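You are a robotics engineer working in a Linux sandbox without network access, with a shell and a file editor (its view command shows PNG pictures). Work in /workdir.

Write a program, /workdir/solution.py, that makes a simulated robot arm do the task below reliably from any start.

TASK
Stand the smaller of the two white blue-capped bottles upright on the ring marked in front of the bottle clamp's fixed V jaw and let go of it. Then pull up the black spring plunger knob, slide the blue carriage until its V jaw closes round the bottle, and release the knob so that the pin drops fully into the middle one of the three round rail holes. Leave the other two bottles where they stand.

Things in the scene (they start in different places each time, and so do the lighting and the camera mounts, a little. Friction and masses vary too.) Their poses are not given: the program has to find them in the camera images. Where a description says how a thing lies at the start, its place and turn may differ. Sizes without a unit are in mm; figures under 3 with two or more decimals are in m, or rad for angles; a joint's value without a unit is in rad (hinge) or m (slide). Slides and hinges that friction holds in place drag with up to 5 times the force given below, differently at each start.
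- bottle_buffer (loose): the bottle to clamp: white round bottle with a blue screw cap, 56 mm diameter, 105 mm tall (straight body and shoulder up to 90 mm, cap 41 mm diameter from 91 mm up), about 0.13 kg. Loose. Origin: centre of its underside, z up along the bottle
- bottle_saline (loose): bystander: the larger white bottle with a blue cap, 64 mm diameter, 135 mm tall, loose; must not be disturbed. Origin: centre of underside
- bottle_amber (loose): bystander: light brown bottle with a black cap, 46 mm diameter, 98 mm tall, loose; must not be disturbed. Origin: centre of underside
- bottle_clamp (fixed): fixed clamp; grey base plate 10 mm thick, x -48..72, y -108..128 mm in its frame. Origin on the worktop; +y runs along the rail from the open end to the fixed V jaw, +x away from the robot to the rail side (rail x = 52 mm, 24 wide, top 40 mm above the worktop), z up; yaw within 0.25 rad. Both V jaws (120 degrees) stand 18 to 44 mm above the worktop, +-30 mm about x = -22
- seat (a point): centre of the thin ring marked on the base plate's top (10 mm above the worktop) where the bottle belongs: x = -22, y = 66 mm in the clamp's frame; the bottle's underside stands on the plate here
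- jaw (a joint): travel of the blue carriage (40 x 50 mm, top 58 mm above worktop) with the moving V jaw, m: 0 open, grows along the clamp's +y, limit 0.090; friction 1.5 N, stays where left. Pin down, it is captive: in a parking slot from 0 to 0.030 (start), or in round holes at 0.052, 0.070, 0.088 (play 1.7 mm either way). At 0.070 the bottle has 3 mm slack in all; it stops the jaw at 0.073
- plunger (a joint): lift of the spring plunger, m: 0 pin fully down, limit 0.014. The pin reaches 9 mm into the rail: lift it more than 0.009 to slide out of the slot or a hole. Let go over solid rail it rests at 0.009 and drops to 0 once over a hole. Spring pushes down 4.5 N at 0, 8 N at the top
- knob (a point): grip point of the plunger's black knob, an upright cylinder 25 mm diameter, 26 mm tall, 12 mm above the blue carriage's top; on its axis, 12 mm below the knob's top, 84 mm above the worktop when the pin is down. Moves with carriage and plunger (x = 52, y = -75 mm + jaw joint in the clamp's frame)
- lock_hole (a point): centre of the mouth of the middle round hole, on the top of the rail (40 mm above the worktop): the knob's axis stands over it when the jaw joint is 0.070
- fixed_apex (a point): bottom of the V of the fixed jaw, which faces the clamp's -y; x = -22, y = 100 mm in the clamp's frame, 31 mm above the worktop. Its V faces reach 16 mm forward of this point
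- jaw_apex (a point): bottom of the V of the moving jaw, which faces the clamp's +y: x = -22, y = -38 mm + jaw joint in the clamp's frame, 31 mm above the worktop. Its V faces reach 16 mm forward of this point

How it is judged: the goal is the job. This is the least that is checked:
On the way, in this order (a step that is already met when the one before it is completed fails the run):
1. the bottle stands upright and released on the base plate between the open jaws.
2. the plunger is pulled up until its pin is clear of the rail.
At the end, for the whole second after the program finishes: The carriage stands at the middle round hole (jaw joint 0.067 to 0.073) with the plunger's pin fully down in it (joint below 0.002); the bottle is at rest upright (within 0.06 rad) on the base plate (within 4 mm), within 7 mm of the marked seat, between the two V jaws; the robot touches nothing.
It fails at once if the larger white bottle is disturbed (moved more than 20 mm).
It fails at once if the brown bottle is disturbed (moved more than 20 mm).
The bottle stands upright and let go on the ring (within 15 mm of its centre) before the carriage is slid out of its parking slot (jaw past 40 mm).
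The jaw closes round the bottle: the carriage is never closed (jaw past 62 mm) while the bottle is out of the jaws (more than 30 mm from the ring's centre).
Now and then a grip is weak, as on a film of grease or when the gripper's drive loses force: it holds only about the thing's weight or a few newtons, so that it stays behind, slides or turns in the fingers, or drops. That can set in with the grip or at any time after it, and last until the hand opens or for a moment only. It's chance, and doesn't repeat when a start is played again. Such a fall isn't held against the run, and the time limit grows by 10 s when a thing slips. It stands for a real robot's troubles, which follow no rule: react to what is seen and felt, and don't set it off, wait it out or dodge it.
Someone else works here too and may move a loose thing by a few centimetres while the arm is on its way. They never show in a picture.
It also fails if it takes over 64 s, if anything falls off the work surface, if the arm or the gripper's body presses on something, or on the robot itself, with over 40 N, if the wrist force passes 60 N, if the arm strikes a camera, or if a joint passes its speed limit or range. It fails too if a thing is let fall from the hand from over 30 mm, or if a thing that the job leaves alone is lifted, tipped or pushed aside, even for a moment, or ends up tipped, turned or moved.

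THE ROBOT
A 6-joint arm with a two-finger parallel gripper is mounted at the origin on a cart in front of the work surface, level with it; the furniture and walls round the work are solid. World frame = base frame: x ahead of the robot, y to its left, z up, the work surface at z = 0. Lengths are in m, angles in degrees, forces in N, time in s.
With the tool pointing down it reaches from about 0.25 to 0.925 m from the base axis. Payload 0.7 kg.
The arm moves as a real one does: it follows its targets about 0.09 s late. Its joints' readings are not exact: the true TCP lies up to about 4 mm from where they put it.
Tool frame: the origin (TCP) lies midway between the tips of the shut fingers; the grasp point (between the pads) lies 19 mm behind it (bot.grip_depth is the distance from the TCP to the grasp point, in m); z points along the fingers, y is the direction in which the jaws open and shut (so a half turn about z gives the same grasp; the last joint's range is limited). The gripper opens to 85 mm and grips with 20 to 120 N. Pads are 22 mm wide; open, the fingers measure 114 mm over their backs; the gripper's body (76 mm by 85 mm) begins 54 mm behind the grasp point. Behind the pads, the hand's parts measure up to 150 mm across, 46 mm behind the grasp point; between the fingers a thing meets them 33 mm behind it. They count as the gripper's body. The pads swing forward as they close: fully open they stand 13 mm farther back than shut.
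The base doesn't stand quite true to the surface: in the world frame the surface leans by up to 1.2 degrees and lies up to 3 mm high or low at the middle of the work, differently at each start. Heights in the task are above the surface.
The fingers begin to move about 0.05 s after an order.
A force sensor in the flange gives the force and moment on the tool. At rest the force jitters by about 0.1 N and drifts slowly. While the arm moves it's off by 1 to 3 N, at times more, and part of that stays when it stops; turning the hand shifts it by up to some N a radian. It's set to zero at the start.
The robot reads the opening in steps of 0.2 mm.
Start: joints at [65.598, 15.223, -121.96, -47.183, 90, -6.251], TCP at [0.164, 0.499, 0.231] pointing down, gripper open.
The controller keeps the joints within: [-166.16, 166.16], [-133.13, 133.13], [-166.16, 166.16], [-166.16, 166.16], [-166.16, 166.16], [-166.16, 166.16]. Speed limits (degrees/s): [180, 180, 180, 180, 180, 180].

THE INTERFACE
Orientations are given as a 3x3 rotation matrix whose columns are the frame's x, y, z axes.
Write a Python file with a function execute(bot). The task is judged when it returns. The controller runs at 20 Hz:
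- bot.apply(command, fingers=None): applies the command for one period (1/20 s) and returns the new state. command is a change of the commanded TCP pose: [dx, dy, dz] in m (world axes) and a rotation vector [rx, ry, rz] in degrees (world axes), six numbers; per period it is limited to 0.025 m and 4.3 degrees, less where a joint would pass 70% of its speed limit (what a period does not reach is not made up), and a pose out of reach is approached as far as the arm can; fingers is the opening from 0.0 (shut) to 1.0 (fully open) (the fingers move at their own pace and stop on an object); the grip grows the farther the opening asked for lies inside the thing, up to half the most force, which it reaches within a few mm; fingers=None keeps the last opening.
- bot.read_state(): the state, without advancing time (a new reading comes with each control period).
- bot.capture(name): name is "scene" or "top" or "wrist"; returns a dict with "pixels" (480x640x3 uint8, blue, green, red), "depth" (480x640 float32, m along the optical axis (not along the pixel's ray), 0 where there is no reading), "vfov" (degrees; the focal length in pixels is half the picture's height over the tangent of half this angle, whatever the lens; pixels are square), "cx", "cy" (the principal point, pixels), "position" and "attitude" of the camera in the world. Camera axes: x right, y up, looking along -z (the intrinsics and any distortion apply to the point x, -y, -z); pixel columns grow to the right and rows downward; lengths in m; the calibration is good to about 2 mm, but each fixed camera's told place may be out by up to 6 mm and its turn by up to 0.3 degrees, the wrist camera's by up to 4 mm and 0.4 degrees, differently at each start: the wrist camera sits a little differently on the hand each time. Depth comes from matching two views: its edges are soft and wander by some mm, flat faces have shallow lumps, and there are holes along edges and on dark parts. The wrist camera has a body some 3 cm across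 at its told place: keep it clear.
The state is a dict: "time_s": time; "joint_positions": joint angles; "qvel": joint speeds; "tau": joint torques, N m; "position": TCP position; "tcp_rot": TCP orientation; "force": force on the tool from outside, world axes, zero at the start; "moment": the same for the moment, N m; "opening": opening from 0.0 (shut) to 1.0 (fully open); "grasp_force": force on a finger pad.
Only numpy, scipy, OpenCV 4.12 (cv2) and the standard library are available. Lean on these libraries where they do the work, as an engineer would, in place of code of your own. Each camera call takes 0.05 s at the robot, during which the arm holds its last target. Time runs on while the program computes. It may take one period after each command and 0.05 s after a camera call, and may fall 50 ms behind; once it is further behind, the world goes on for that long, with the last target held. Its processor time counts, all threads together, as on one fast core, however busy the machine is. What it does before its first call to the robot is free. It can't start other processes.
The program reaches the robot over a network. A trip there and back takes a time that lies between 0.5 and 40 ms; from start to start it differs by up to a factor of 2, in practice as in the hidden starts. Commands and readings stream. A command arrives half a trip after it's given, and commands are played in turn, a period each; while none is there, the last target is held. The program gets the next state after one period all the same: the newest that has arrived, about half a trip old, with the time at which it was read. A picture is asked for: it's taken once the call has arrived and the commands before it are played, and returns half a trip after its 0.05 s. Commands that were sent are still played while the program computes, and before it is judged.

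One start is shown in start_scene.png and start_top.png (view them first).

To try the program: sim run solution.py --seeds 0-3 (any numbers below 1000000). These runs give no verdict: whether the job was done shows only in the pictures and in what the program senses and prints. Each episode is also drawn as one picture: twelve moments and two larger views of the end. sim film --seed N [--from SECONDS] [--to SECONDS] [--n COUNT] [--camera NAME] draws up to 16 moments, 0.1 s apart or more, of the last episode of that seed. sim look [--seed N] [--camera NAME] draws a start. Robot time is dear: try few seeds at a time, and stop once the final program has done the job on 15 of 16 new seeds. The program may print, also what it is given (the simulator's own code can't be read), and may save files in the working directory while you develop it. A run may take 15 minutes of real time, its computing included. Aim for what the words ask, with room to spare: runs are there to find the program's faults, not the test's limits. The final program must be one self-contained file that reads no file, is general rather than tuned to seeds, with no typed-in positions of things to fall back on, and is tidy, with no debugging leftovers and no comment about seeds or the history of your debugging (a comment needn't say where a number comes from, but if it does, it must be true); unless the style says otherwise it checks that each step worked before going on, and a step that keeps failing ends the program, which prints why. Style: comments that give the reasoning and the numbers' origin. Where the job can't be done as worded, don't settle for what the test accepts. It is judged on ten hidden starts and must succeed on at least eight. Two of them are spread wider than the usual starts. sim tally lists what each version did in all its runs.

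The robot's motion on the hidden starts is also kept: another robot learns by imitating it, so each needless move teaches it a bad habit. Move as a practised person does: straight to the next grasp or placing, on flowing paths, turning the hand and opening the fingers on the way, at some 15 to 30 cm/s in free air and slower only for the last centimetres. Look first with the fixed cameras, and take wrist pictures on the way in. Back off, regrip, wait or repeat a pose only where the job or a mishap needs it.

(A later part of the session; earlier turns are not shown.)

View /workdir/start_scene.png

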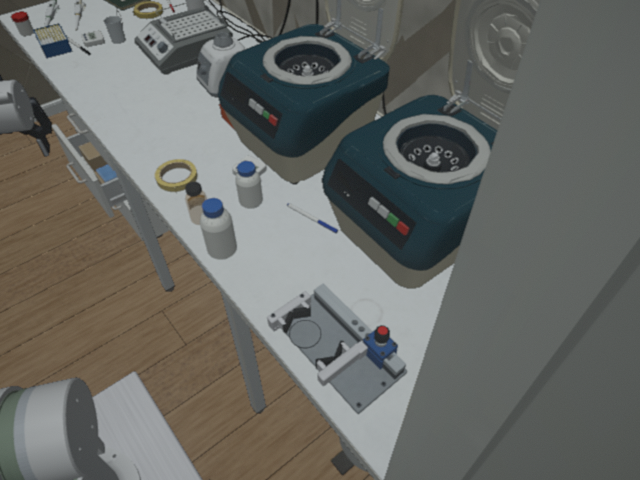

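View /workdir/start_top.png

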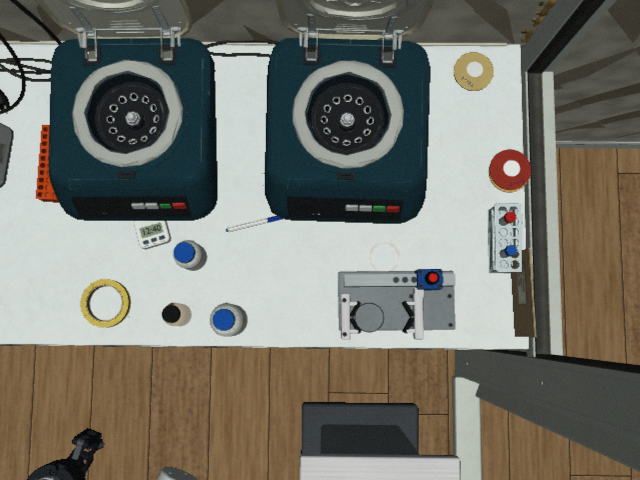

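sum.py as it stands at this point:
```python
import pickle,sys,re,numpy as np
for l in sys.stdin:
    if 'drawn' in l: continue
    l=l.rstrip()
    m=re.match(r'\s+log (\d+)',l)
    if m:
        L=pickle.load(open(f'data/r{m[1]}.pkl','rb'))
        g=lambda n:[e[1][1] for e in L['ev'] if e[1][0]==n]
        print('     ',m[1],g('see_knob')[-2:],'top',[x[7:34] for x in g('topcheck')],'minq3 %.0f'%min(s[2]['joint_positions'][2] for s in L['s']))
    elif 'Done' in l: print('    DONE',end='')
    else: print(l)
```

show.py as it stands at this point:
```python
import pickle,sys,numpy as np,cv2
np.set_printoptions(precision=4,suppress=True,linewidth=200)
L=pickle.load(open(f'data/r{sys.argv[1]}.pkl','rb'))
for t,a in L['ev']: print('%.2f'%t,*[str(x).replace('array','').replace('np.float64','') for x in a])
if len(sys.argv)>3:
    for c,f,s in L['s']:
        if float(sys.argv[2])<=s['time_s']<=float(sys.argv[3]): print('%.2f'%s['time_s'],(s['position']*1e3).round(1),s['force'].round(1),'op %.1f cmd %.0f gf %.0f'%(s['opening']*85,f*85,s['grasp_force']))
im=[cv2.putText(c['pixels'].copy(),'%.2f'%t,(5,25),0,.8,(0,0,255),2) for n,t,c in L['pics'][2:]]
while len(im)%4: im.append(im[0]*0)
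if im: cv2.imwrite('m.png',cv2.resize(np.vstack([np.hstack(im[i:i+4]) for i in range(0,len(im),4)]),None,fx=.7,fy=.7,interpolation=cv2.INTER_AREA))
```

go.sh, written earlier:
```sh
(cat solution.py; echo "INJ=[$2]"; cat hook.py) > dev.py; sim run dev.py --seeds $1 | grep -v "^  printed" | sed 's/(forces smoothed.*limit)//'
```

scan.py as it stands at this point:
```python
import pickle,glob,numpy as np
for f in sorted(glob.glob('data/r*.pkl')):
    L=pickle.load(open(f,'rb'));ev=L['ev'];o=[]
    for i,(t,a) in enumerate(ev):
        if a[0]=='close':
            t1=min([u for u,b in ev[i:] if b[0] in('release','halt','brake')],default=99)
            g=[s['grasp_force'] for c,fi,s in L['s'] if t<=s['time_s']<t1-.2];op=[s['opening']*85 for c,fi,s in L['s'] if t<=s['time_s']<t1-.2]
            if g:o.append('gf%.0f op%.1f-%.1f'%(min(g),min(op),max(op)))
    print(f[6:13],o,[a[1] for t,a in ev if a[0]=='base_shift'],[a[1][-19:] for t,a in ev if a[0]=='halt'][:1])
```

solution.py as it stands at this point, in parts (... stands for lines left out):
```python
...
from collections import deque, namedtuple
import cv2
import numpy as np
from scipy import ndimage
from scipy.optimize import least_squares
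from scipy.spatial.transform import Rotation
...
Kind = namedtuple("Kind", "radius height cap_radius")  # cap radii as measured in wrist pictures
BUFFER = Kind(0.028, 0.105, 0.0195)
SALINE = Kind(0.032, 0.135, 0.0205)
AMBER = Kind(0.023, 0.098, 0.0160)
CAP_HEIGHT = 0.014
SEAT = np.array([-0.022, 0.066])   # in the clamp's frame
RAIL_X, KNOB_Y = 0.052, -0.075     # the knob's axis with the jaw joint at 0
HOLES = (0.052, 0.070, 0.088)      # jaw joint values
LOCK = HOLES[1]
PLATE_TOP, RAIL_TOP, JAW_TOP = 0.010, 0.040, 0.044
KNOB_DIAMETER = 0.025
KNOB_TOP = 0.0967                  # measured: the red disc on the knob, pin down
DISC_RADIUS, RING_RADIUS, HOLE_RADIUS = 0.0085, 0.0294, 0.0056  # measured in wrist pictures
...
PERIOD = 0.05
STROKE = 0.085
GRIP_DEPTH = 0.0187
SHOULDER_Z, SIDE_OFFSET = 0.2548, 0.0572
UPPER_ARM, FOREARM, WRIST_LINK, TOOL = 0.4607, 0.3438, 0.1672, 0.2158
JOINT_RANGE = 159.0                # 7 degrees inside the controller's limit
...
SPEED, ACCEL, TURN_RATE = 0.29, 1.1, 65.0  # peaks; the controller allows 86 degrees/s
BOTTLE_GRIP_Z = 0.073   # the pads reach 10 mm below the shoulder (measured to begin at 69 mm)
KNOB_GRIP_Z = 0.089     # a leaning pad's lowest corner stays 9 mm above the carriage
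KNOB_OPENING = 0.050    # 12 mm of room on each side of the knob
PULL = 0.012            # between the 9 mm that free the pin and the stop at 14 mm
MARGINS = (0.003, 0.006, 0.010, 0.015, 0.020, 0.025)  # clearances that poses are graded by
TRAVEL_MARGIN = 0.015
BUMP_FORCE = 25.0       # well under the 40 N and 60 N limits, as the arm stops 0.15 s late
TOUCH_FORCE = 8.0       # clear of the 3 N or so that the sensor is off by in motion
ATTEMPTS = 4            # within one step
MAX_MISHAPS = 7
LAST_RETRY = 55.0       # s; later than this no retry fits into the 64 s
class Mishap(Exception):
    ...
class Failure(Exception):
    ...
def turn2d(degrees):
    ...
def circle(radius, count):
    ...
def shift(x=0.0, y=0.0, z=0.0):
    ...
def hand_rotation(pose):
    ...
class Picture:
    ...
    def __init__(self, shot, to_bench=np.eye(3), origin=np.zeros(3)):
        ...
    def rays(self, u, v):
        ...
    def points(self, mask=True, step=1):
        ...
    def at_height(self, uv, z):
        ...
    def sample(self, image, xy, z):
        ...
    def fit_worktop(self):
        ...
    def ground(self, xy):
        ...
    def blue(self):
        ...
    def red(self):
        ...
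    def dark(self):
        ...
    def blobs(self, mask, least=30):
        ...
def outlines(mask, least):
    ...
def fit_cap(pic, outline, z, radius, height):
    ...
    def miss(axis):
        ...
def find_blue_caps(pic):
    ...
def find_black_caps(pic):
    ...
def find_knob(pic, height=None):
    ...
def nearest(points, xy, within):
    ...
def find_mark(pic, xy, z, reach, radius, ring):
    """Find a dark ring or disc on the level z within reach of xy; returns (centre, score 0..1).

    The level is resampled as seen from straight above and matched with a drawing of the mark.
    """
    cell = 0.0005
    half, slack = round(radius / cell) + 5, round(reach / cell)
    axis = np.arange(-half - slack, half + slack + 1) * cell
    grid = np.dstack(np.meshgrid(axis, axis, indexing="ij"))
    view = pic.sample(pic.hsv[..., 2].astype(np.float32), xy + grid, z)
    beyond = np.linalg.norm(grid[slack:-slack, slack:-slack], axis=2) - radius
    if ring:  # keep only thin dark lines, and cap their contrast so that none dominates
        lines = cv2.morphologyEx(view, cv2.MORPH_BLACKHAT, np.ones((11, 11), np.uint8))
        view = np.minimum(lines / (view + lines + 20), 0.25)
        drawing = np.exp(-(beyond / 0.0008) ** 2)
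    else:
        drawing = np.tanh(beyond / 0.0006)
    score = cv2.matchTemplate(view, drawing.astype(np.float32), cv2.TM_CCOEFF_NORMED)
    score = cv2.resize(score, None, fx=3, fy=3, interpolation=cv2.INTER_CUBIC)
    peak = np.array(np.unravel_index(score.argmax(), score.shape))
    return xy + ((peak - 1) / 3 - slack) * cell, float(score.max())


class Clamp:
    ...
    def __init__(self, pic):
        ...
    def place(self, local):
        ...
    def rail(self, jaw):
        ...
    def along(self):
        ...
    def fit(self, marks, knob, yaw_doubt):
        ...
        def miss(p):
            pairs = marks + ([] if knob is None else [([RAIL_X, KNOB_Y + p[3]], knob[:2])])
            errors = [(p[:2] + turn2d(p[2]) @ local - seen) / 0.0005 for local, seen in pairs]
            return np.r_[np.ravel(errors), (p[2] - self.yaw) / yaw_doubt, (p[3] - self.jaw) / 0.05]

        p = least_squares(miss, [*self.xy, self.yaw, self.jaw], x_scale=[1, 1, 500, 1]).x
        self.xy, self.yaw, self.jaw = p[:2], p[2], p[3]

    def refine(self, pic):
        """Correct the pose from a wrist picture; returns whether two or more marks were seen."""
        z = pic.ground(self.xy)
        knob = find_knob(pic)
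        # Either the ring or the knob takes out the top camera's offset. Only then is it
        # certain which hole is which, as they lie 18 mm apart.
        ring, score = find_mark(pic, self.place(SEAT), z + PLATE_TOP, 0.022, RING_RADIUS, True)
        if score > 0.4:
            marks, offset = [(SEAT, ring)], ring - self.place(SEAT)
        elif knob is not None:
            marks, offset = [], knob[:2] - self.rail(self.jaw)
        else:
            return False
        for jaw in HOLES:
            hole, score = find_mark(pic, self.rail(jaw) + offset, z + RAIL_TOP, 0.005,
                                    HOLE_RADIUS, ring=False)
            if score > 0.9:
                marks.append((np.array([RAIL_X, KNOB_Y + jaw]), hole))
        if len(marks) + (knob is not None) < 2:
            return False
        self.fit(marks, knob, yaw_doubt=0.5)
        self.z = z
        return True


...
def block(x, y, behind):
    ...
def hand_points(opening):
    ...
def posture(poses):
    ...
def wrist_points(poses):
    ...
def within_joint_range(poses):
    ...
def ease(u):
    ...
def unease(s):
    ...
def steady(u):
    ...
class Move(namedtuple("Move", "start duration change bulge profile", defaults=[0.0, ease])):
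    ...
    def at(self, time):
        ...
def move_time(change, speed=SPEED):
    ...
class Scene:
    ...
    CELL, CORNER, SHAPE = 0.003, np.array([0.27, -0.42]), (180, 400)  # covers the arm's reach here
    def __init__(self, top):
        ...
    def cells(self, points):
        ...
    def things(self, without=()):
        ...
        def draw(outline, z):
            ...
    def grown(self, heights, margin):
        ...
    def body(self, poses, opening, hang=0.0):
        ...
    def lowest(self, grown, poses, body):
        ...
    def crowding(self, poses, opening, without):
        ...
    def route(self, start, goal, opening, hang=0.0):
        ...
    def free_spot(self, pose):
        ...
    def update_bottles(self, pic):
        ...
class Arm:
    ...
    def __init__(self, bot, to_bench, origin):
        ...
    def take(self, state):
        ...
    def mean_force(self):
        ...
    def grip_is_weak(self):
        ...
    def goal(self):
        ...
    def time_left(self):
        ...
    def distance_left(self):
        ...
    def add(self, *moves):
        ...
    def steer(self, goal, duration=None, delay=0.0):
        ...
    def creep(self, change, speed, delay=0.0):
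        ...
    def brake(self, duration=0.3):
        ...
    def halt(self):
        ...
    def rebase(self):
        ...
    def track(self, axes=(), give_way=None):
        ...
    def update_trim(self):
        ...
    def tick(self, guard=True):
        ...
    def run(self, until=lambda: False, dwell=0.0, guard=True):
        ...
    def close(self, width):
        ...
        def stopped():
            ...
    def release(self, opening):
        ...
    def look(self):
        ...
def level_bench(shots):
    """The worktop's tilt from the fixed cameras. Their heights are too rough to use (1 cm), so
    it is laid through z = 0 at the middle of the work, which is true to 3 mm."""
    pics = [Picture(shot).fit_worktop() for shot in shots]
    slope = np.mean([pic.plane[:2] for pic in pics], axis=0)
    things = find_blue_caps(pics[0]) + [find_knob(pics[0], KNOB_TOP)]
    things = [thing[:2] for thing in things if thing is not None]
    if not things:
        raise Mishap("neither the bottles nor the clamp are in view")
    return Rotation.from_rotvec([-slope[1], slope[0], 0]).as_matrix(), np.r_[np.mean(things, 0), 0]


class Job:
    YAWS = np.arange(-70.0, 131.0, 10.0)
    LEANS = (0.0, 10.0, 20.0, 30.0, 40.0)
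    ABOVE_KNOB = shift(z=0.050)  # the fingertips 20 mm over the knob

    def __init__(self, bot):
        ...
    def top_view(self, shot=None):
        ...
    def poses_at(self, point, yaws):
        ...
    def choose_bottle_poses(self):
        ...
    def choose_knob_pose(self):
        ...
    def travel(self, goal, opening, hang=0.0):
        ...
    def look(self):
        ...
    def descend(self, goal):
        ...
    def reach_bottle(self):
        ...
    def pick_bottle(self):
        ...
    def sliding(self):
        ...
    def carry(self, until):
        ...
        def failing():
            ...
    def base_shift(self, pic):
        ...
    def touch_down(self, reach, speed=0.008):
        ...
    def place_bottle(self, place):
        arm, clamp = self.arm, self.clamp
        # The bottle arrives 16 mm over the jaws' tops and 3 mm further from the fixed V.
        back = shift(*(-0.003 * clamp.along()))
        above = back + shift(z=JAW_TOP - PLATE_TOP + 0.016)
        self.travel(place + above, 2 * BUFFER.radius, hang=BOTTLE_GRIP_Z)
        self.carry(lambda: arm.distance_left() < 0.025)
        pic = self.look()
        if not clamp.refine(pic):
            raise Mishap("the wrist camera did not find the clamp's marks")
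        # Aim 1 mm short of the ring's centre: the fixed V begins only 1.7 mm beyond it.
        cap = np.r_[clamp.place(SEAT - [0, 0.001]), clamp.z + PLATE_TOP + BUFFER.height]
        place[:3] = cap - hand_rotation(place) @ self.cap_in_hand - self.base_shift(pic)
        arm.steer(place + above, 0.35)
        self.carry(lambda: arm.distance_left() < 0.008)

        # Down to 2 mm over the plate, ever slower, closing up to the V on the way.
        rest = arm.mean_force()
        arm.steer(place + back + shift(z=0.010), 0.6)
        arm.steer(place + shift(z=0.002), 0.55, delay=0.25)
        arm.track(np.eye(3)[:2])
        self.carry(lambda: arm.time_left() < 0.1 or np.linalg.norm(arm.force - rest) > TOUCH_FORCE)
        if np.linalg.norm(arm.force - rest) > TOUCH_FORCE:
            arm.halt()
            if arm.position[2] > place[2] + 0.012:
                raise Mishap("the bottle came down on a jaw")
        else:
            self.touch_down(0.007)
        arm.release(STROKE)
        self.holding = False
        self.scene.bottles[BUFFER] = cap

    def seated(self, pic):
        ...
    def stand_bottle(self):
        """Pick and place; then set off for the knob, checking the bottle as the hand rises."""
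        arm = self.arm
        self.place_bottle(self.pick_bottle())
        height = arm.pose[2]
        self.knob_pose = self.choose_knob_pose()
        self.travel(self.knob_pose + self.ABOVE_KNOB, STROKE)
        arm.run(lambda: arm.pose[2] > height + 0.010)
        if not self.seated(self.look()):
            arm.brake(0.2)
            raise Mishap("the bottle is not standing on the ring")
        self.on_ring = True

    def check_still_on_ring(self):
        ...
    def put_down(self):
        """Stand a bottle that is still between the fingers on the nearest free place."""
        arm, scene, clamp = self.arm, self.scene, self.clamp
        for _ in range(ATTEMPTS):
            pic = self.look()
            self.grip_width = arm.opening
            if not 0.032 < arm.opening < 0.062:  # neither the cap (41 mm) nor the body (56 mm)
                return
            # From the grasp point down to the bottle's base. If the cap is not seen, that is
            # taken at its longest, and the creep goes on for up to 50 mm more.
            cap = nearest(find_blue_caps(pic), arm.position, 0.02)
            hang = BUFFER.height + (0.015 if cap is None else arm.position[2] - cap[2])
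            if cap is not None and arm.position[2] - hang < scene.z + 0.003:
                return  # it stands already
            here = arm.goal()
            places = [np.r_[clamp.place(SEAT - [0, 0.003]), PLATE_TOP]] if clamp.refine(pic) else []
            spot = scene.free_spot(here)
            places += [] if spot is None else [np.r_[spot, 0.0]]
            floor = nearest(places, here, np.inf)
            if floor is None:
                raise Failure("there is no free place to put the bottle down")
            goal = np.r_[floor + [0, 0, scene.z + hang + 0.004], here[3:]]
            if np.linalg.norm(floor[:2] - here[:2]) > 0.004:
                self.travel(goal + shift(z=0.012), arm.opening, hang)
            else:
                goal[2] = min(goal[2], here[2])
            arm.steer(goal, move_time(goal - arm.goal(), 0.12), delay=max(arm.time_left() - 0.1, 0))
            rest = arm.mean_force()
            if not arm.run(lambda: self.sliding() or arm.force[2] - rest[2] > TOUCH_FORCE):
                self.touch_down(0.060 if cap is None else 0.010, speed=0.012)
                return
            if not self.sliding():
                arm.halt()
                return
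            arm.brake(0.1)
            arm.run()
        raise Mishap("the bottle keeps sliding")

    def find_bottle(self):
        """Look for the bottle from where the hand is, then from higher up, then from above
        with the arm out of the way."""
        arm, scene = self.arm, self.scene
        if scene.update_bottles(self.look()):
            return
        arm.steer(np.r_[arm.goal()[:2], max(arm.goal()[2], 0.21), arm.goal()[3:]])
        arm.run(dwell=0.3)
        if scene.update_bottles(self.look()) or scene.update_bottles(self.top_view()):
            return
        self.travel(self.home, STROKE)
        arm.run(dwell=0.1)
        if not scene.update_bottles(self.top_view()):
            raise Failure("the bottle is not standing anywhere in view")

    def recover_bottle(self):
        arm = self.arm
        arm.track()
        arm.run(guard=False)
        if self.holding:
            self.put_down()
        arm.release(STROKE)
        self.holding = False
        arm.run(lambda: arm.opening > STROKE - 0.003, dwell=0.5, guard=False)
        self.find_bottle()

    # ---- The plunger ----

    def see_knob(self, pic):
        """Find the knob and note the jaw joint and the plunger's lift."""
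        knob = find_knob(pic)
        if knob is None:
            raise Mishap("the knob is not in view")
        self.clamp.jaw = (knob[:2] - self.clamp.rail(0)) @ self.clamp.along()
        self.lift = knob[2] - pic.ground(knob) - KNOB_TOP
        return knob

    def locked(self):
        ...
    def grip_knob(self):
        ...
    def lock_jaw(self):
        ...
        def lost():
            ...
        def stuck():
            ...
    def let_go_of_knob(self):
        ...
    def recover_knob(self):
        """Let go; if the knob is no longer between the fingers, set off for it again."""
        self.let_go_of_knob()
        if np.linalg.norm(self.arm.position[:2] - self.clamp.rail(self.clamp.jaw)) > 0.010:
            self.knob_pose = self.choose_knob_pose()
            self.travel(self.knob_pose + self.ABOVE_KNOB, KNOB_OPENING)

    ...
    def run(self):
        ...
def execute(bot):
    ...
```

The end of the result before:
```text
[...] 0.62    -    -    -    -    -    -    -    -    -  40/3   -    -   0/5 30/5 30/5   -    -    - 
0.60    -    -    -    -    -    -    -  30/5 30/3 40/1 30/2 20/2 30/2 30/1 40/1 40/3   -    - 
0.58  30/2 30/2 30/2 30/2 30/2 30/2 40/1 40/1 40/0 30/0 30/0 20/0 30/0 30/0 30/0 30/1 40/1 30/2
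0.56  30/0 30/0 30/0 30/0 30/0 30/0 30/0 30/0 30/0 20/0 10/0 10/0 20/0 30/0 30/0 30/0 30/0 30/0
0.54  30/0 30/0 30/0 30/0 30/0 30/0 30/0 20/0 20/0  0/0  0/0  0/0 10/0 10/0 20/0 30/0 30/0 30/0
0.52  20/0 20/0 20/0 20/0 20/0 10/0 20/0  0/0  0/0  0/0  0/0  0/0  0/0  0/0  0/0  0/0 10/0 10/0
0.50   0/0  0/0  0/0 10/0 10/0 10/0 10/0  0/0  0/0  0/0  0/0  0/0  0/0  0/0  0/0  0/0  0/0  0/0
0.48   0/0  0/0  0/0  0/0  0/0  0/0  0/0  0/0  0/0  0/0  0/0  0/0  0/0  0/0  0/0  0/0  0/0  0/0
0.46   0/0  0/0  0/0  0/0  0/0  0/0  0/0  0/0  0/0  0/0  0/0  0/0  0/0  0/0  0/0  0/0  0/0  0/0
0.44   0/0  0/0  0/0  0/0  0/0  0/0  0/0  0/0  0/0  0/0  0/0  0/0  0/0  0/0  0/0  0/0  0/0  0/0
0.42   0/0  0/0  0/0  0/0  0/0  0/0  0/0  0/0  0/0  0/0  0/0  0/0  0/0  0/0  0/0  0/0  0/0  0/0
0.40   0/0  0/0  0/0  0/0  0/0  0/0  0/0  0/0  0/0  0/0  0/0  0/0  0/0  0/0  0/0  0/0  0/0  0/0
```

```bash
cd /workdir; python3 - <<'E'
s=open('solution.py').read()
def rep(a,b):
    global s
    assert s.count(a)==1,a
    s=s.replace(a,b)
rep("""        lines = cv2.morphologyEx(view, cv2.MORPH_BLACKHAT, np.ones((11, 11), np.uint8))
""","""        blur = max(0.0008, (pic.pos[2] - z) / pic.focal)  # the line's own width, or a pixel's
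        size = 2 * round(blur / cell) + 7
        lines = cv2.morphologyEx(view, cv2.MORPH_BLACKHAT, np.ones((size, size), np.uint8))
""")
rep("np.exp(-(beyond / 0.0008) ** 2)","np.exp(-(beyond / blur) ** 2)")
rep("def refine(self, pic):","def refine(self, pic, ring_covered=False):")
rep("        if score > 0.4:\n","        if score > 0.4 and not ring_covered:\n")
rep("            if score > 0.9:\n","            if score > 0.9 and jaw > self.jaw + 0.030:  # not one of the carriage's screws\n")
rep("""        clamp.refine(pic)
        grip[:3]""","""        clamp.refine(pic, ring_covered=True)
        grip[:3]""")
rep("""        if not clamp.refine(pic):
            raise Mishap("the wrist camera did not find the clamp's marks")
""","""        if not clamp.refine(pic):
            # The bottle hides the ring and the knob is out of the picture: widen the view.
            arm.steer(place + above + shift(*(-0.04 * clamp.along()), 0.05))
            self.carry(lambda: False)
            pic = self.look()
            if not clamp.refine(pic):
                raise Mishap("the wrist camera did not find the clamp's marks")
""")
rep("""        arm.steer(place + above, 0.35)
""","""        arm.steer(place + above, max(0.35, move_time(place + above - arm.goal())))
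""")
open('solution.py','w').write(s)
E
cat > t3.py <<'E'
exec(open('t.py').read().split("for fn in")[0])
import solution as S
sc=[];fm=S.find_mark
def f(*a,**k):
    r=fm(*a,**k);sc.append(round(r[1],2));return r
S.find_mark=f
for fn in sorted(glob.glob('data/r*.pkl')):
    L=pickle.load(open(fn,'rb'));d={'top':L['pics'][0][2],'scene':L['pics'][1][2],'state':L['s'][0][2]}
    sc.clear();j=Job(B(d));r=[a[1] for t,a in L['ev'] if a[0]=='refine']
    if r:
        y,jw=map(float,r[0].split("'")[1].split()[:2]);print(sc,'%.1f %.1f'%(j.clamp.yaw-y,1e3*(j.clamp.jaw-jw)),end=' | ')
E
python3 t3.py; echo
bash go.sh 12 "(0,0.8,2.2,54.8),(2,1.3,0.3,31)" | python3 sum.py; python3 show.py 4024281 | grep -v update | cut -c1-140 | head -22
bash go.sh 2 "(0,0.9,3.0,54.8),(2,1.6,0.5,31)" | python3 sum.py
bash go.sh 19 "(0,0.05,0.3,55.5)" | python3 sum.py
bash go.sh 20 "(0,1.6,1.5,54.8)" | python3 sum.py; sim tally | tail -5
```

```text
[0.59] -0.3 -1.0 | [0.65] -0.2 -0.2 | [0.67] -0.5 -0.4 | [0.49] -0.2 -1.4 | [0.65] -1.1 0.6 | [0.44] -0.3 -3.9 | [0.51] -0.5 -1.3 | [0.56] -0.4 -0.1 | [0.58] -0.6 -1.0 | [0.6] -0.2 0.2 | [0.6] -0.2 -2.6 | [0.49] -0.5 -0.8 | [0.63] -0.2 -0.3 | [0.6] -0.3 0.1 | [0.6] -0.1 -1.4 | [0.63] -1.2 1.1 | [0.54] -0.0 -1.7 | [0.65] -0.2 -0.3 | [0.57] -0.5 -2.0 | [0.63] -0.5 -1.5 | [0.57] -0.5 -0.3 | [0.62] -0.6 -1.2 | [0.61] -0.8 -1.0 | [0.61] -0.3 -1.0 | 
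seed 12: ran (21.34 s, 0.08 s of it while the program computed)
  peaks : {'wrist_N': 15.78, 'joint_speed': 0.4}
    4.4 s: the grip on the bottle is failing
    16.3 s: the knob slipped during the slide
    DONE      4024281 ['jaw 0.0363 lift 0.0107', 'jaw 0.0699 lift -0.0000'] top ['[-0.0021, -0.0023,  0.116 ]', '[-0.0021, -0.0023,  0.1167]', '[-0.0022, -0.0022,  0.1182]'] minq3 -152
1 run
0.23 choose_bottle_poses (([  0.4359,   0.3135,   0.0714, -20.    ,  10.    ]), ([  0.4435,   0.085 ,   0.083 , -20.    ,  10.    ]))
3.44 close (([0.4357, 0.3097, 0.0769]), ([-0.2,  1.5,  5.3]), 0.0521)
3.52 pick_bottle (([ 0.0058,  0.    , -0.0304]), (-0.0006), 0.0521)
4.38 brake (([0.432 , 0.3047, 0.1851]), ([ 0.6,  3.6, -1.7]), 0.0543)
4.38 MISHAP the grip on the bottle is failing
4.60 refine (True, ([0.4431, 0.0808]), '-8.75 0.0091 z 0.0018')
4.60 free_spot [0.4353 0.2881]
6.95 halt (([0.4357, 0.2885, 0.077 ]), ([0.2, 1.5, 7.5]), 0.0521)
7.10 release (([0.4352, 0.2883, 0.0762]), ([0.8, 2.1, 0.8]), 0.0615)
7.38 choose_bottle_poses (([  0.4356,   0.2882,   0.0759, -20.    ,  20.    ]), ([  0.4431,   0.0808,   0.0856, -20.    ,  20.    ]))
9.00 close (([0.4365, 0.2883, 0.0782]), ([0.1, 1. , 6.3]), 0.0521)
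9.07 pick_bottle (([ 0.0098,  0.    , -0.0284]), (-0.0006), 0.0521)
10.90 refine (True, ([0.4416, 0.0807]), '-8.59 0.0106 z 0.0033')
10.90 base_shift [ 0.      0.0001 -0.    ]
12.20 halt (([0.443 , 0.0789, 0.0889]), ([-0. ,  0. ,  6.8]), 0.0519)
12.35 release (([0.4423, 0.079 , 0.088 ]), ([ 0.5,  1.8, -0.4]), 0.0613)
12.35 choose_knob_pose [ 0.4953 -0.0593  0.0923 -8.5852 10.    ]
12.57 seated True
13.75 refine (True, ([0.4424, 0.0808]), '-8.69 0.0110 z 0.0033')
13.75 see_knob jaw 0.0110 lift -0.0000
14.53 topcheck [([-0.0021, -0.0023,  0.116 ]), ([0.0642, 0.1643, 0.1334])]
14.78 close (([ 0.4965, -0.0586,  0.0925]), ([-1.1,  2.1,  5.4]), 0.0228)
seed 2: ran (19.57 s, 0.09 s of it while the program computed)
  peaks : {'wrist_N': 16.93, 'joint_speed': 0.35}; upsets: ['bottle_buffer was moved 19 mm at 2.5 s']
    4.8 s: the grip on the bottle is failing
    6.4 s: the grip on the bottle is failing
    DONE      4205291 ['jaw 0.0185 lift 0.0117', 'jaw 0.0696 lift -0.0001'] top ['[-0.0016, -0.0011,  0.117 ]', '[-0.0017, -0.0011,  0.1175]'] minq3 -140
1 run
seed 19: ran (16.55 s, 0.21 s of it while the program computed)
  peaks : {'wrist_N': 15.16, 'joint_speed': 0.33}
    3.7 s: the grip on the bottle is failing
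    DONE      4048734 ['jaw 0.0106 lift 0.0113', 'jaw 0.0700 lift 0.0002'] top ['[-0.0021, -0.0034,  0.1128]', '[-0.0022, -0.0034,  0.1174]'] minq3 -143
1 run
seed 20: ran (16.22 s, 0.12 s of it while the program computed)
  peaks : {'wrist_N': 12.58, 'joint_speed': 0.26}; upsets: ['bottle_buffer was moved 26 mm at 1.4 s']
    4.8 s: the grip on the bottle is failing
    DONE      4291434 ['jaw 0.0130 lift 0.0129', 'jaw 0.0698 lift 0.0004'] top ['[-0.0035, -0.001 ,  0.1135]', '[-0.0033, -0.0003,  0.1171]'] minq3 -146
1 run
version 15, dev.py: 1 runs, on seeds 12; peak wrist force 16 N, highest fall 0 mm, largest shift of a thing to be left alone 0 mm
version 16, dev.py: 1 runs, on seeds 2; peak wrist force 17 N, highest fall 1 mm, largest shift of a thing to be left alone 0 mm
version 17, dev.py: 1 runs, on seeds 19; peak wrist force 15 N, highest fall 0 mm, largest shift of a thing to be left alone 0 mm
version 18, dev.py: 1 runs, on seeds 20; peak wrist force 13 N, highest fall 0 mm, largest shift of a thing to be left alone 0 mm
The program as it stands hasn't run.
```

```bash
cd /workdir; python3 - <<'E'
s=open('solution.py').read()
def rep(a,b):
    global s
    assert s.count(a)==1,a
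    s=s.replace(a,b)
rep("""        self.knob_pose = self.choose_knob_pose()
        self.travel(self.knob_pose + self.ABOVE_KNOB, STROKE)
""","""        self.set_off_for_knob()
""")
rep("""            self.knob_pose = self.choose_knob_pose()
            self.travel(self.knob_pose + self.ABOVE_KNOB, KNOB_OPENING)
""","""            self.set_off_for_knob()
""")
rep("    ABOVE_KNOB = shift(z=0.050)  # the fingertips 20 mm over the knob\n","")
rep("    def see_knob(self","""    def set_off_for_knob(self):
        self.knob_pose = self.choose_knob_pose()
        self.travel(self.knob_pose + shift(z=0.050), STROKE)  # fingertips 20 mm over the knob

    def see_knob(self""")
rep('''        """Look for the bottle from where the hand is, then from higher up, then from above
        with the arm out of the way."""
        arm, scene = self.arm, self.scene
        if scene.update_bottles(self.look()):
            return
''','''        """Look for the bottle from higher up, then from above with the arm out of the way."""
        arm, scene = self.arm, self.scene
''')
rep('''    def recover_bottle(self):
        arm = self.arm
''','''    def recover_bottle(self):
        """Free the hand and find out where the bottle stands: it may be on the ring already."""
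        arm = self.arm
''')
rep("""        self.find_bottle()
""","""        pic = self.look()
        if not self.scene.update_bottles(pic):
            self.find_bottle()
        elif self.clamp.refine(pic, ring_covered=True) and self.seated(pic):
            self.on_ring = True
            self.set_off_for_knob()
""")
rep("the bottle is not standing anywhere in view","the bottle is not standing anywhere in view; it may have fallen over")
open('solution.py','w').write(s)
E
awk 'length>100{print FILENAME": "FNR": "length}' solution.py; python3 -m pyflakes solution.py 2>&1 | head; sed -n '/^class Scene/,$p' solution.py
```

```text
solution.py: 453: 102
solution.py: 456: 102
solution.py: 474: 101
solution.py: 541: 102
solution.py: 558: 102
solution.py: 801: 103
solution.py: 906: 101
class Scene:
    """What stands on the bench: the clamp, the bottles and a height map of all the rest."""
    CELL, CORNER, SHAPE = 0.003, np.array([0.27, -0.42]), (180, 400)  # covers the arm's reach here

    def __init__(self, top):
        self.clamp = Clamp(top)
        caps = sorted(find_blue_caps(top), key=lambda cap: cap[2])
        if len(caps) != 2:
            raise Mishap(f"{len(caps)} blue-capped bottles in view instead of two")
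        self.bottles = {BUFFER: caps[0], SALINE: caps[1]}  # cap top centres
        for cap in find_black_caps(top):
            near = top.points(step=2)
            near = near[np.linalg.norm(near[:, :2] - cap[:2], axis=1) < 0.02, 2]
            free = np.linalg.norm(cap[:2] - self.clamp.rail(self.clamp.jaw)) > 0.04
            if free and len(near) and abs(np.percentile(near, 80) - AMBER.height) < 0.025:
                self.bottles[AMBER] = cap
        self.z = 0.0  # the worktop's height as the hand meets it

        # The bottles and the clamp are left out of the map and drawn in where last seen.
        p = top.points()
        keep = np.linalg.norm(p[:, :2] - self.clamp.rail(self.clamp.jaw), axis=1) > 0.035
        keep |= p[:, 2] > KNOB_TOP + 0.015
        for kind, cap in self.bottles.items():
            keep &= ((np.linalg.norm(p[:, :2] - cap[:2], axis=1) > kind.radius + 0.018)
                     | (p[:, 2] > kind.height + 0.015))
        cells = self.cells(p)
        inside = np.all((cells > 0) & (cells < np.array(self.SHAPE) - 1), axis=1)
        heights = np.full(self.SHAPE, -1, np.float32)
        np.maximum.at(heights, tuple(cells[inside].T), np.where(keep, p[:, 2], 0)[inside])
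        # Closing fills the holes that dark parts leave; the median drops stray readings.
        heights = cv2.morphologyEx(heights, cv2.MORPH_CLOSE, np.ones((9, 9), np.uint8))
        heights = cv2.medianBlur(heights, 3)
        bench = ndimage.binary_fill_holes(heights > -0.03)
        self.from_edge = ndimage.distance_transform_edt(bench) * self.CELL
        self.fixed = np.maximum(heights, 0)

    def cells(self, points):
        cells = np.rint((np.asarray(points)[..., :2] - self.CORNER) / self.CELL).astype(np.int32)
        return np.clip(cells, 0, np.array(self.SHAPE, np.int32) - 1)

    def things(self, without=()):
        """A height map of the clamp and the bottles, but for the thing being handled."""
        heights, clamp = np.zeros_like(self.fixed), self.clamp

        def draw(outline, z):
            layer = cv2.fillConvexPoly(np.zeros_like(heights), self.cells(outline)[:, ::-1].copy(), z)
            np.maximum(heights, layer, out=heights)

        draw(clamp.place([[-0.06, -0.108], [0.072, -0.108], [0.072, 0.128], [-0.06, 0.128]]), JAW_TOP)
        if "knob" not in without:
            draw(clamp.rail(clamp.jaw) + circle(0.033, 12), 0.058)
            draw(clamp.rail(clamp.jaw) + circle(KNOB_DIAMETER / 2, 12), KNOB_TOP + 0.01)
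        for kind, cap in self.bottles.items():
            if kind not in without:
                top = max(cap[2] - self.z, kind.height)
                draw(cap[:2] + circle(kind.radius, 16), top - CAP_HEIGHT)
                draw(cap[:2] + circle(kind.cap_radius + 0.002, 16), top)
        return heights

    def grown(self, heights, margin):
        size = 2 * round(margin / self.CELL) + 1
        disc = cv2.getStructuringElement(cv2.MORPH_ELLIPSE, (size, size))
        return cv2.dilate(heights, disc) + margin + self.z

    def body(self, poses, opening, hang=0.0):
        """Points of hand and wrist relative to each pose, and a bottle's base `hang` below it."""
        parts = [hand_points(opening) @ hand_rotation(poses).transpose(0, 2, 1), wrist_points(poses)]
        if hang:
            base = np.c_[circle(BUFFER.radius, 12), np.full(12, -hang)]
            parts.append(np.broadcast_to(base, (len(poses), 12, 3)))
        return np.concatenate(parts, axis=1)

    def lowest(self, grown, poses, body):
        """The lowest height of the grasp point at which each pose is clear of the grown map."""
        cells = self.cells(poses[:, None, :2] + body[..., :2])
        return (grown[cells[..., 0], cells[..., 1]] - body[..., 2]).max(axis=1)

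    def crowding(self, poses, opening, without):
        """A cost for each pose: 0 with 25 mm all round, infinite if it collides or can't be held.

        As the map has no overhangs, the way straight down to a clear pose is clear as well.
        """
        heights, body = np.maximum(self.fixed, self.things(without)), self.body(poses, opening)
        room = np.zeros(len(poses))
        for margin in MARGINS:
            # Low things only count from the side: the hand is meant to come close above them.
            grown = self.grown(np.where(heights > 0.065, heights, 0), margin)
            room[self.lowest(grown, poses, body) <= poses[:, 2]] = margin
        cost = 6 * (1 - room / MARGINS[-1]) ** 2
        return np.where((room > 0) & within_joint_range(poses), cost, np.inf)

    def route(self, start, goal, opening, hang=0.0):
        """Moves that rise, cross and sink to the goal, overlapping as far as is clear.

        Of a straight way and a few bowed ones the quickest is taken. With the bottle in hand,
        height counts against a way, and a bow must stay over the bench, in case it slips.
        """
        # Where an end lies close to a centrifuge, the way can keep no more room than that end.
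        ends = np.array([start, goal])
        for margin in (TRAVEL_MARGIN, 0.010, 0.006, 0.003):
            grown = self.grown(self.fixed, margin)
            if np.all(self.lowest(grown, ends, self.body(ends, opening)) < ends[:, 2]):
                break
        things = self.things([BUFFER] if hang else [])
        grown = np.maximum(grown, self.grown(things, TRAVEL_MARGIN))
        across = (goal - start) * [1, 1, 0, 1, 1]
        length = np.linalg.norm(across[:2])
        side = shift(-across[1], across[0]) / max(length, 1e-6)
        u = np.linspace(0, 1, 31)
        s = ease(u)
        body = self.body(start + s[:, None] * across, opening, hang)
        # The ends themselves are known to be clear, though not by the travel margin.
        sweep = length + 0.1 * np.radians(np.linalg.norm(across[3:]))
        under_way = np.minimum(s, 1 - s) * sweep > 0.002
        options = []
        for bow in (0, 0.03, -0.03, 0.06, -0.06, 0.09, -0.09):
            path = start + s[:, None] * across + (4 * s * (1 - s) * bow)[:, None] * side
            inland = self.from_edge[tuple(self.cells(path).T)]
            if bow and (not hang or abs(bow) > 0.3 * length
                        or inland.min() < min(inland[0], inland[-1], 0.05)):
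                continue
            need = np.where(under_way, self.lowest(grown, path, body), -1)
            top = max(need.max(), start[2], goal[2])
            rise, sink = shift(z=top - start[2]), shift(z=goal[2] - top)
            t_cross = move_time(across) * (1 + 2 * (bow / max(length, 1e-6)) ** 2)
            t_rise = move_time(rise, 0.7 * SPEED) if rise[2] > 0 else 1e-3
            t_sink = move_time(sink, 0.7 * SPEED) if sink[2] < 0 else 1e-3
            risen = t_rise * unease((need - start[2]) / max(rise[2], 1e-9))
            cross_at = max(0, (risen - u * t_cross).max())
            sunk = t_sink * unease((top - need) / max(-sink[2], 1e-9))
            late = np.where(need > goal[2], cross_at + u * t_cross - sunk, 0)
            sink_at = max(late.max(), t_rise, cross_at + 0.9 * t_cross - t_sink)
            cost = max(cross_at + t_cross, sink_at + t_sink) + (10 * top if hang else 0)
            options.append((cost, [Move(0, t_rise, rise), Move(cross_at, t_cross, across, bow * side),
                                   Move(sink_at, t_sink, sink)]))
        return min(options, key=lambda option: option[0])[1]

    def free_spot(self, pose):
        """The nearest place on the bare worktop where the hand, turned as it is, can stand the
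        bottle and open; None if there is none within 15 cm."""
        bare = np.maximum(self.fixed, self.things([BUFFER])) < 0.012  # above the depth's lumps
        roomy = ndimage.distance_transform_edt(bare) * self.CELL > BUFFER.radius + 0.003
        axis = np.arange(-15, 16) * 0.010
        steps = np.dstack(np.meshgrid(axis, axis)).reshape(-1, 2)
        spots = pose[:2] + steps[np.linalg.norm(steps, axis=1).argsort()]
        cells = tuple(self.cells(spots).T)
        spots = spots[roomy[cells] & (self.from_edge[cells] > BUFFER.radius)][:120]
        poses = np.array([[*spot, self.z + BOTTLE_GRIP_Z, *pose[3:]] for spot in spots])
        if not len(poses):
            return None
        cost = self.crowding(poses, STROKE, [BUFFER]) + 100 * np.linalg.norm(spots - pose[:2], axis=1)
        return spots[cost.argmin()] if np.isfinite(cost.min()) else None

    def update_bottles(self, pic):
        """Take in the standing bottles that a picture shows; returns whether the small one is."""
        seen = False
        for cap in find_blue_caps(pic):
            height = cap[2] - pic.ground(cap)
            if abs(height - SALINE.height) < 0.008:
                self.bottles[SALINE] = cap
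            elif BUFFER.height - 0.008 < height < BUFFER.height + PLATE_TOP + 0.006:
                self.bottles[BUFFER], seen = cap, True
        if AMBER in self.bottles:
            cap = nearest(find_black_caps(pic), self.bottles[AMBER], 0.08)
            if cap is not None and np.linalg.norm(cap[:2] - self.clamp.rail(self.clamp.jaw)) > 0.04:
                self.bottles[AMBER] = cap
        return seen


# ======================================= Moving =======================================

class Arm:
    """Plays overlapping moves, one control period at a time, and watches the force."""

    def __init__(self, bot, to_bench, origin):
        self.bot, self.to_bench, self.origin = bot, to_bench, origin
        self.forces = deque(maxlen=4)
        self.take(bot.read_state())
        self.sent = self.state["position"], self.state["tcp_rot"]
        x_axis = to_bench @ self.state["tcp_rot"][:, 0]
        self.pose = np.r_[self.position, np.degrees([np.arctan2(x_axis[1], x_axis[0]),
                                                     np.arcsin(x_axis[2])])]
        self.base, self.moves, self.time = self.pose.copy(), [], 0.0
        self.velocity = np.zeros(5)
        self.trail = deque([self.pose[:3]] * 4, maxlen=4)  # the arm is 2.5 periods behind
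        self.trim = np.zeros(3)
        self.track()
        self.fingers = STROKE
        self.camera_error = 0.0  # of the wrist camera's told place, along the tool's y

    def take(self, state):
        self.state = state
        self.rot = self.to_bench @ state["tcp_rot"]
        self.position = (self.to_bench @ (state["position"] - self.origin)
                         - GRIP_DEPTH * self.rot[:, 2])
        self.force = self.to_bench @ state["force"]
        self.forces.append(self.force)
        self.opening = state["opening"] * STROKE

    def mean_force(self):
        return np.mean(self.forces, axis=0)

    def grip_is_weak(self):
        return self.state["grasp_force"] < 15.0  # a sound grip reads 30 to 65 N (measured)

    def goal(self):
        return self.base + sum(move.change for move in self.moves)

    def time_left(self):
        return max([move.start + move.duration - self.time for move in self.moves], default=0.0)

    def distance_left(self):
        return np.linalg.norm((self.goal() - self.pose)[:3])

    def add(self, *moves):
        self.moves += [move._replace(start=move.start + self.time) for move in moves]

    def steer(self, goal, duration=None, delay=0.0):
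        """Blend in whatever it takes to end at the goal."""
        change = goal - self.goal()
        self.add(Move(delay, duration or move_time(change), change))

    def creep(self, change, speed, delay=0.0):
        """Move at a low, even speed: the force of a contact then rises at a known rate."""
        self.add(Move(delay, max(np.linalg.norm(change) / speed, PERIOD), change, profile=steady))

    def brake(self, duration=0.3):
        """Drop the plan and slow down evenly: the second half of an eased move does that."""
        change = self.velocity * 2 * duration / 1.5
        self.base, self.moves = self.pose - change / 2, []
        self.add(Move(-duration, 2 * duration, change))

    def halt(self):
        """Stop on contact: take back the lead that the target has over the arm, and as much
        again as the arm goes on before the order reaches it."""
        back = self.velocity[:3] * PERIOD
        self.base, self.moves = np.r_[self.position - back, self.pose[3:]], []
        self.trim = np.zeros(3)
        self.track()
        self.tick(guard=False)

    def rebase(self):
        """Count the next moves from where the hand is, not from where it was sent."""
        self.trim += self.pose[:3] - self.position
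        self.base = self.pose = np.r_[self.position, self.pose[3:]]
        self.trail.extend([self.position] * 4)

    def track(self, axes=(), give_way=None):
        """Friction in the joints leaves the hand up to 3 mm off its target (measured). Along
        these axes that is trimmed out; along give_way = (axis, force at rest) the hand yields."""
        axes = np.reshape(axes, (-1, 3))
        self.tracked, self.give_way = axes.T @ axes, give_way

    def update_trim(self):
        # Each loop takes out about a sixth of its error per period: stable with the arm's lag.
        self.trim += 0.15 * self.tracked @ (np.mean(list(self.trail)[:2], axis=0) - self.position)
        if self.give_way is not None:
            axis, rest = self.give_way
            push = (self.force - rest) @ axis
            self.trim += 0.00003 * (push - np.clip(push, -2, 2)) * axis
        elif not self.tracked.any():
            self.trim *= 0.8
        self.trim = np.clip(self.trim, -0.006, 0.006)

    def tick(self, guard=True):
        self.time += PERIOD
        pose = self.base + sum(move.at(self.time) for move in self.moves)
        self.velocity, self.pose = (pose - self.pose) / PERIOD, pose
        if self.time_left() <= 1e-9:
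            self.base, self.moves = pose, []
        rot = self.to_bench.T @ hand_rotation(pose)
        self.update_trim()
        self.trail.append(pose[:3])
        tcp = self.to_bench.T @ (pose[:3] + self.trim) + self.origin + GRIP_DEPTH * rot[:, 2]
        turn = Rotation.from_matrix(rot @ self.sent[1].T).as_rotvec(degrees=True)
        self.take(self.bot.apply(np.r_[tcp - self.sent[0], turn], self.fingers / STROKE))
        self.sent = tcp, rot
        if guard and np.linalg.norm(self.force) > BUMP_FORCE:
            self.halt()
            raise Mishap("the hand bumped into something")

    def run(self, until=lambda: False, dwell=0.0, guard=True):
        """Play the moves and then dwell; returns True if the condition cut that short."""
< truncated lines 291-439 >
....distance_left() < distance)
            seen = scene.update_bottles(self.look())
            point = scene.bottles[BUFFER] + [0, 0, BOTTLE_GRIP_Z - BUFFER.height]
            error, pick[:3] = np.linalg.norm((point - pick[:3])[:2]), point
            cramped = scene.crowding(pick[None], STROKE, [BUFFER])[0] > crowding + 1.5
            if cramped:
                pick, place = self.choose_bottle_poses()
                crowding = scene.crowding(pick[None], STROKE, [BUFFER])[0]
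            if cramped or error > slack:
                arm.brake(0.2)
                self.travel(pick + above, STROKE)
                continue
            arm.steer(pick + above, 0.4 if distance > 0.05 else 0.2)
            if (distance, slack) == last:
                if not seen:
                    raise Mishap("the bottle is not where it was")
                return pick, place
        raise Mishap("the bottle's place keeps changing")

    def pick_bottle(self):
        """Grip the bottle and note where it sits in the hand; returns the pose for placing it."""
        arm = self.arm
        pick, place = self.reach_bottle()
        self.descend(pick)
        self.holding = True
        arm.close(2 * BUFFER.radius)
        pic = self.look()
        self.scene.update_bottles(pic)
        cap = nearest(find_blue_caps(pic), arm.position, 0.012)
        if cap is None:
            raise Mishap("the bottle is not between the fingers")
        # The fingers have centred the bottle, so any sideways offset seen is the camera's own.
        # The camera's other errors cancel, as it measures both the cap and the ring.
        self.cap_in_hand = arm.rot.T @ (cap - arm.position)
        arm.camera_error += self.cap_in_hand[1]
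        self.cap_in_hand[1] = 0.0
        self.cap_in_view = pic.rot.T @ (cap - pic.pos)
        self.grip_width = arm.opening
        return place

    # ---- Standing it on the ring ----

    def sliding(self):
        """The fingers close further as soon as the bottle's shoulder slides down to them."""
        return abs(self.arm.opening - self.grip_width) > 0.002

    def carry(self, until):
        """Play the moves with the bottle in hand, and stop quickly if the grip fails."""
        def failing():
            return self.sliding() or self.arm.grip_is_weak()

        self.arm.run(lambda: until() or failing())
        if failing():
            self.arm.brake(0.12)
            raise Mishap("the grip on the bottle is failing")

    def base_shift(self, pic):
        """How far the bottle's base has moved in the hand since it was gripped."""
        expected = pic.pos + pic.rot @ self.cap_in_view
        cap = nearest(find_blue_caps(pic), expected, 0.004)
        if cap is None or abs(cap[2] - expected[2]) > 0.010:
            self.arm.brake(0.12)
            raise Mishap("the bottle has turned or slid in the fingers")
        # It can only turn about the pads, 64 mm up it: the base then swings against the cap.
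        return (cap - expected) * [-1.5, -1.5, 1]

    def touch_down(self, reach, speed=0.008):
        """Creep down until the bottle stands. The arm is stiff (15 N/mm, measured), hence slowly."""
        arm = self.arm
        rest = arm.mean_force()
        arm.creep(shift(z=-reach), speed)
        arm.run(lambda: arm.force[2] - rest[2] > 3.0, dwell=0.1)
        arm.halt()

    def place_bottle(self, place):
        arm, clamp = self.arm, self.clamp
        # The bottle arrives 16 mm over the jaws' tops and 3 mm further from the fixed V.
        back = shift(*(-0.003 * clamp.along()))
        above = back + shift(z=JAW_TOP - PLATE_TOP + 0.016)
        self.travel(place + above, 2 * BUFFER.radius, hang=BOTTLE_GRIP_Z)
        self.carry(lambda: arm.distance_left() < 0.025)
        pic = self.look()
        if not clamp.refine(pic):
            # The bottle hides the ring and the knob is out of the picture: widen the view.
            arm.steer(place + above + shift(*(-0.04 * clamp.along()), 0.05))
            self.carry(lambda: False)
            pic = self.look()
            if not clamp.refine(pic):
                raise Mishap("the wrist camera did not find the clamp's marks")
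        # Aim 1 mm short of the ring's centre: the fixed V begins only 1.7 mm beyond it.
        cap = np.r_[clamp.place(SEAT - [0, 0.001]), clamp.z + PLATE_TOP + BUFFER.height]
        place[:3] = cap - hand_rotation(place) @ self.cap_in_hand - self.base_shift(pic)
        arm.steer(place + above, max(0.35, move_time(place + above - arm.goal())))
        self.carry(lambda: arm.distance_left() < 0.008)

        # Down to 2 mm over the plate, ever slower, closing up to the V on the way.
        rest = arm.mean_force()
        arm.steer(place + back + shift(z=0.010), 0.6)
        arm.steer(place + shift(z=0.002), 0.55, delay=0.25)
        arm.track(np.eye(3)[:2])
        self.carry(lambda: arm.time_left() < 0.1 or np.linalg.norm(arm.force - rest) > TOUCH_FORCE)
        if np.linalg.norm(arm.force - rest) > TOUCH_FORCE:
            arm.halt()
            if arm.position[2] > place[2] + 0.012:
                raise Mishap("the bottle came down on a jaw")
        else:
            self.touch_down(0.007)
        arm.release(STROKE)
        self.holding = False
        self.scene.bottles[BUFFER] = cap

    def seated(self, pic):
        """Whether the bottle stands on the ring: its cap is over it, at the right height."""
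        cap = nearest(find_blue_caps(pic), self.clamp.place(SEAT), 0.006)
        return cap is not None and abs(cap[2] - pic.ground(cap) - PLATE_TOP - BUFFER.height) < 0.003

    def stand_bottle(self):
        """Pick and place; then set off for the knob, checking the bottle as the hand rises."""
        arm = self.arm
        self.place_bottle(self.pick_bottle())
        height = arm.pose[2]
        self.set_off_for_knob()
        arm.run(lambda: arm.pose[2] > height + 0.010)
        if not self.seated(self.look()):
            arm.brake(0.2)
            raise Mishap("the bottle is not standing on the ring")
        self.on_ring = True

    def check_still_on_ring(self):
        """The hand hides the bottle from the wrist camera by now, so ask the top camera, which
        has seen the ring too. Its verdict counts only if the arm leaves it a view of the cap."""
        top = self.top_view()
        for cap in find_blue_caps(top):
            small = cap[2] - top.ground(cap) < (BUFFER.height + PLATE_TOP + SALINE.height) / 2
            if small and 0.013 < np.linalg.norm(cap[:2] - self.seat_from_top) < 0.08:
                self.on_ring = False
                raise Mishap("the bottle has left the ring")

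    # ---- After a mishap with the bottle ----

    def put_down(self):
        """Stand a bottle that is still between the fingers on the nearest free place."""
        arm, scene, clamp = self.arm, self.scene, self.clamp
        for _ in range(ATTEMPTS):
            pic = self.look()
            self.grip_width = arm.opening
            if not 0.032 < arm.opening < 0.062:  # neither the cap (41 mm) nor the body (56 mm)
                return
            # From the grasp point down to the bottle's base. If the cap is not seen, that is
            # taken at its longest, and the creep goes on for up to 50 mm more.
            cap = nearest(find_blue_caps(pic), arm.position, 0.02)
            hang = BUFFER.height + (0.015 if cap is None else arm.position[2] - cap[2])
            if cap is not None and arm.position[2] - hang < scene.z + 0.003:
                return  # it stands already
            here = arm.goal()
            places = [np.r_[clamp.place(SEAT - [0, 0.003]), PLATE_TOP]] if clamp.refine(pic) else []
            spot = scene.free_spot(here)
            places += [] if spot is None else [np.r_[spot, 0.0]]
            floor = nearest(places, here, np.inf)
            if floor is None:
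                raise Failure("there is no free place to put the bottle down")
            goal = np.r_[floor + [0, 0, scene.z + hang + 0.004], here[3:]]
            if np.linalg.norm(floor[:2] - here[:2]) > 0.004:
                self.travel(goal + shift(z=0.012), arm.opening, hang)
            else:
                goal[2] = min(goal[2], here[2])
            arm.steer(goal, move_time(goal - arm.goal(), 0.12), delay=max(arm.time_left() - 0.1, 0))
            rest = arm.mean_force()
            if not arm.run(lambda: self.sliding() or arm.force[2] - rest[2] > TOUCH_FORCE):
                self.touch_down(0.060 if cap is None else 0.010, speed=0.012)
                return
            if not self.sliding():
                arm.halt()
                return
            arm.brake(0.1)
            arm.run()
        raise Mishap("the bottle keeps sliding")

    def find_bottle(self):
        """Look for the bottle from higher up, then from above with the arm out of the way."""
        arm, scene = self.arm, self.scene
        arm.steer(np.r_[arm.goal()[:2], max(arm.goal()[2], 0.21), arm.goal()[3:]])
        arm.run(dwell=0.3)
        if scene.update_bottles(self.look()) or scene.update_bottles(self.top_view()):
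            return
        self.travel(self.home, STROKE)
        arm.run(dwell=0.1)
        if not scene.update_bottles(self.top_view()):
            raise Failure("the bottle is not standing anywhere in view; it may have fallen over")

    def recover_bottle(self):
        """Free the hand and find out where the bottle stands: it may be on the ring already."""
        arm = self.arm
        arm.track()
        arm.run(guard=False)
        if self.holding:
            self.put_down()
        arm.release(STROKE)
        self.holding = False
        arm.run(lambda: arm.opening > STROKE - 0.003, dwell=0.5, guard=False)
        pic = self.look()
        if not self.scene.update_bottles(pic):
            self.find_bottle()
        elif self.clamp.refine(pic, ring_covered=True) and self.seated(pic):
            self.on_ring = True
            self.set_off_for_knob()

    # ---- The plunger ----

    def set_off_for_knob(self):
        self.knob_pose = self.choose_knob_pose()
        self.travel(self.knob_pose + shift(z=0.050), STROKE)  # fingertips 20 mm over the knob

    def see_knob(self, pic):
        """Find the knob and note the jaw joint and the plunger's lift."""
        knob = find_knob(pic)
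        if knob is None:
            raise Mishap("the knob is not in view")
        self.clamp.jaw = (knob[:2] - self.clamp.rail(0)) @ self.clamp.along()
        self.lift = knob[2] - pic.ground(knob) - KNOB_TOP
        return knob

    def locked(self):
        """Pin down within half a spacing of the middle hole can only mean in that hole."""
        return abs(self.clamp.jaw - LOCK) < 0.008 and self.lift < 0.003

    def grip_knob(self):
        """Finish the flight to the knob that is under way, and grip it."""
        arm, clamp, grip = self.arm, self.clamp, self.knob_pose
        arm.run(lambda: np.linalg.norm(arm.pose[:2] - clamp.place(SEAT)) > 0.04)
        arm.fingers = KNOB_OPENING
        arm.run(lambda: arm.distance_left() < 0.015)
        pic = self.look()
        clamp.refine(pic, ring_covered=True)
        grip[:3] = self.see_knob(pic) - [0, 0, KNOB_TOP - KNOB_GRIP_Z]
        arm.steer(np.r_[grip[:2], arm.goal()[2], grip[3:]], 0.25)
        arm.run(lambda: arm.distance_left() < 0.006)
        self.descend(grip)
        unloaded = arm.mean_force()
        arm.fingers = KNOB_DIAMETER / 2
        arm.tick()
        self.check_still_on_ring()  # while the fingers are on their way
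        arm.close(KNOB_DIAMETER)
        return unloaded

    def lock_jaw(self):
        """Pull the knob up, slide it over the middle hole and let the spring drop the pin."""
        arm, clamp = self.arm, self.clamp
        unloaded = self.grip_knob()
        along, up = np.r_[clamp.along(), 0], np.array([0, 0, 1.0])
        # The rail decides where the knob is sideways, so the hand yields in that direction.
        arm.rebase()
        arm.track([along, up], give_way=(np.cross(along, up), unloaded))
        start, pull = arm.position[2], PULL - self.lift
        arm.steer(arm.goal() + shift(z=pull), 0.4)
        arm.run()
        arm.run(lambda: arm.position[2] > start + pull - 0.0015, dwell=0.5)
        self.see_knob(self.look())
        if self.lift < 0.0093:
            raise Mishap("the knob slipped while it was pulled")

        # The spring pulls with over 7 N while the knob is up; the slide drags with 7.5 N at most.
        # At 35 mm/s a pin that catches in the rail is answered within 30 N (measured).
        pulling, travel = max(arm.mean_force()[2], unloaded[2] - 8.0), LOCK - clamp.jaw

        def lost():
            return arm.grip_is_weak() or min(arm.forces[-1][2], arm.forces[-2][2]) > pulling + 4.0

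        def stuck():
            return np.sign(travel) * (unloaded - arm.force) @ along > 14.0

        arm.creep(shift(*(travel * along)), 0.035)
        if arm.run(lambda: lost() or stuck(), dwell=0.15):
            reason = "the knob slipped during the slide" if lost() else "the carriage is stuck"
            arm.halt()
            raise Mishap(reason)
        self.let_go_of_knob()
        if not self.locked():
            raise Mishap("the pin is not down in the middle hole")

    def let_go_of_knob(self):
        """Open, and see how the knob has come to rest."""
        arm = self.arm
        arm.track()
        arm.run(guard=False)
        arm.release(KNOB_OPENING)
        arm.run(lambda: arm.opening > KNOB_OPENING - 0.008, dwell=0.3, guard=False)
        self.see_knob(self.look())

    def recover_knob(self):
        """Let go; if the knob is no longer between the fingers, set off for it again."""
        self.let_go_of_knob()
        if np.linalg.norm(self.arm.position[:2] - self.clamp.rail(self.clamp.jaw)) > 0.010:
            self.set_off_for_knob()

    # ---- The whole job ----

    def run(self):
        """Work through the steps; after a mishap, recover and carry on from what is seen."""
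        arm, mishaps = self.arm, 0
        while True:
            try:
                if mishaps and self.on_ring:
                    self.recover_knob()
                elif mishaps:
                    self.recover_bottle()
                if not self.on_ring:
                    self.stand_bottle()
                if not self.locked():
                    self.lock_jaw()
                break
            except Mishap as mishap:
                mishaps += 1
                print(f"{arm.state['time_s']:.1f} s: {mishap}")
                if mishaps > MAX_MISHAPS or arm.state["time_s"] > LAST_RETRY:
                    raise Failure(f"too many mishaps, the last: {mishap}") from None
        arm.steer(arm.goal() + shift(z=0.045))
        arm.run(dwell=0.1)
        self.check_still_on_ring()


def execute(bot):
    try:
        Job(bot).run()
        print("Done: the bottle is clamped and the pin is down in the middle hole.")
    except (Mishap, Failure) as reason:
        print(f"Stopped: {reason}.")
```

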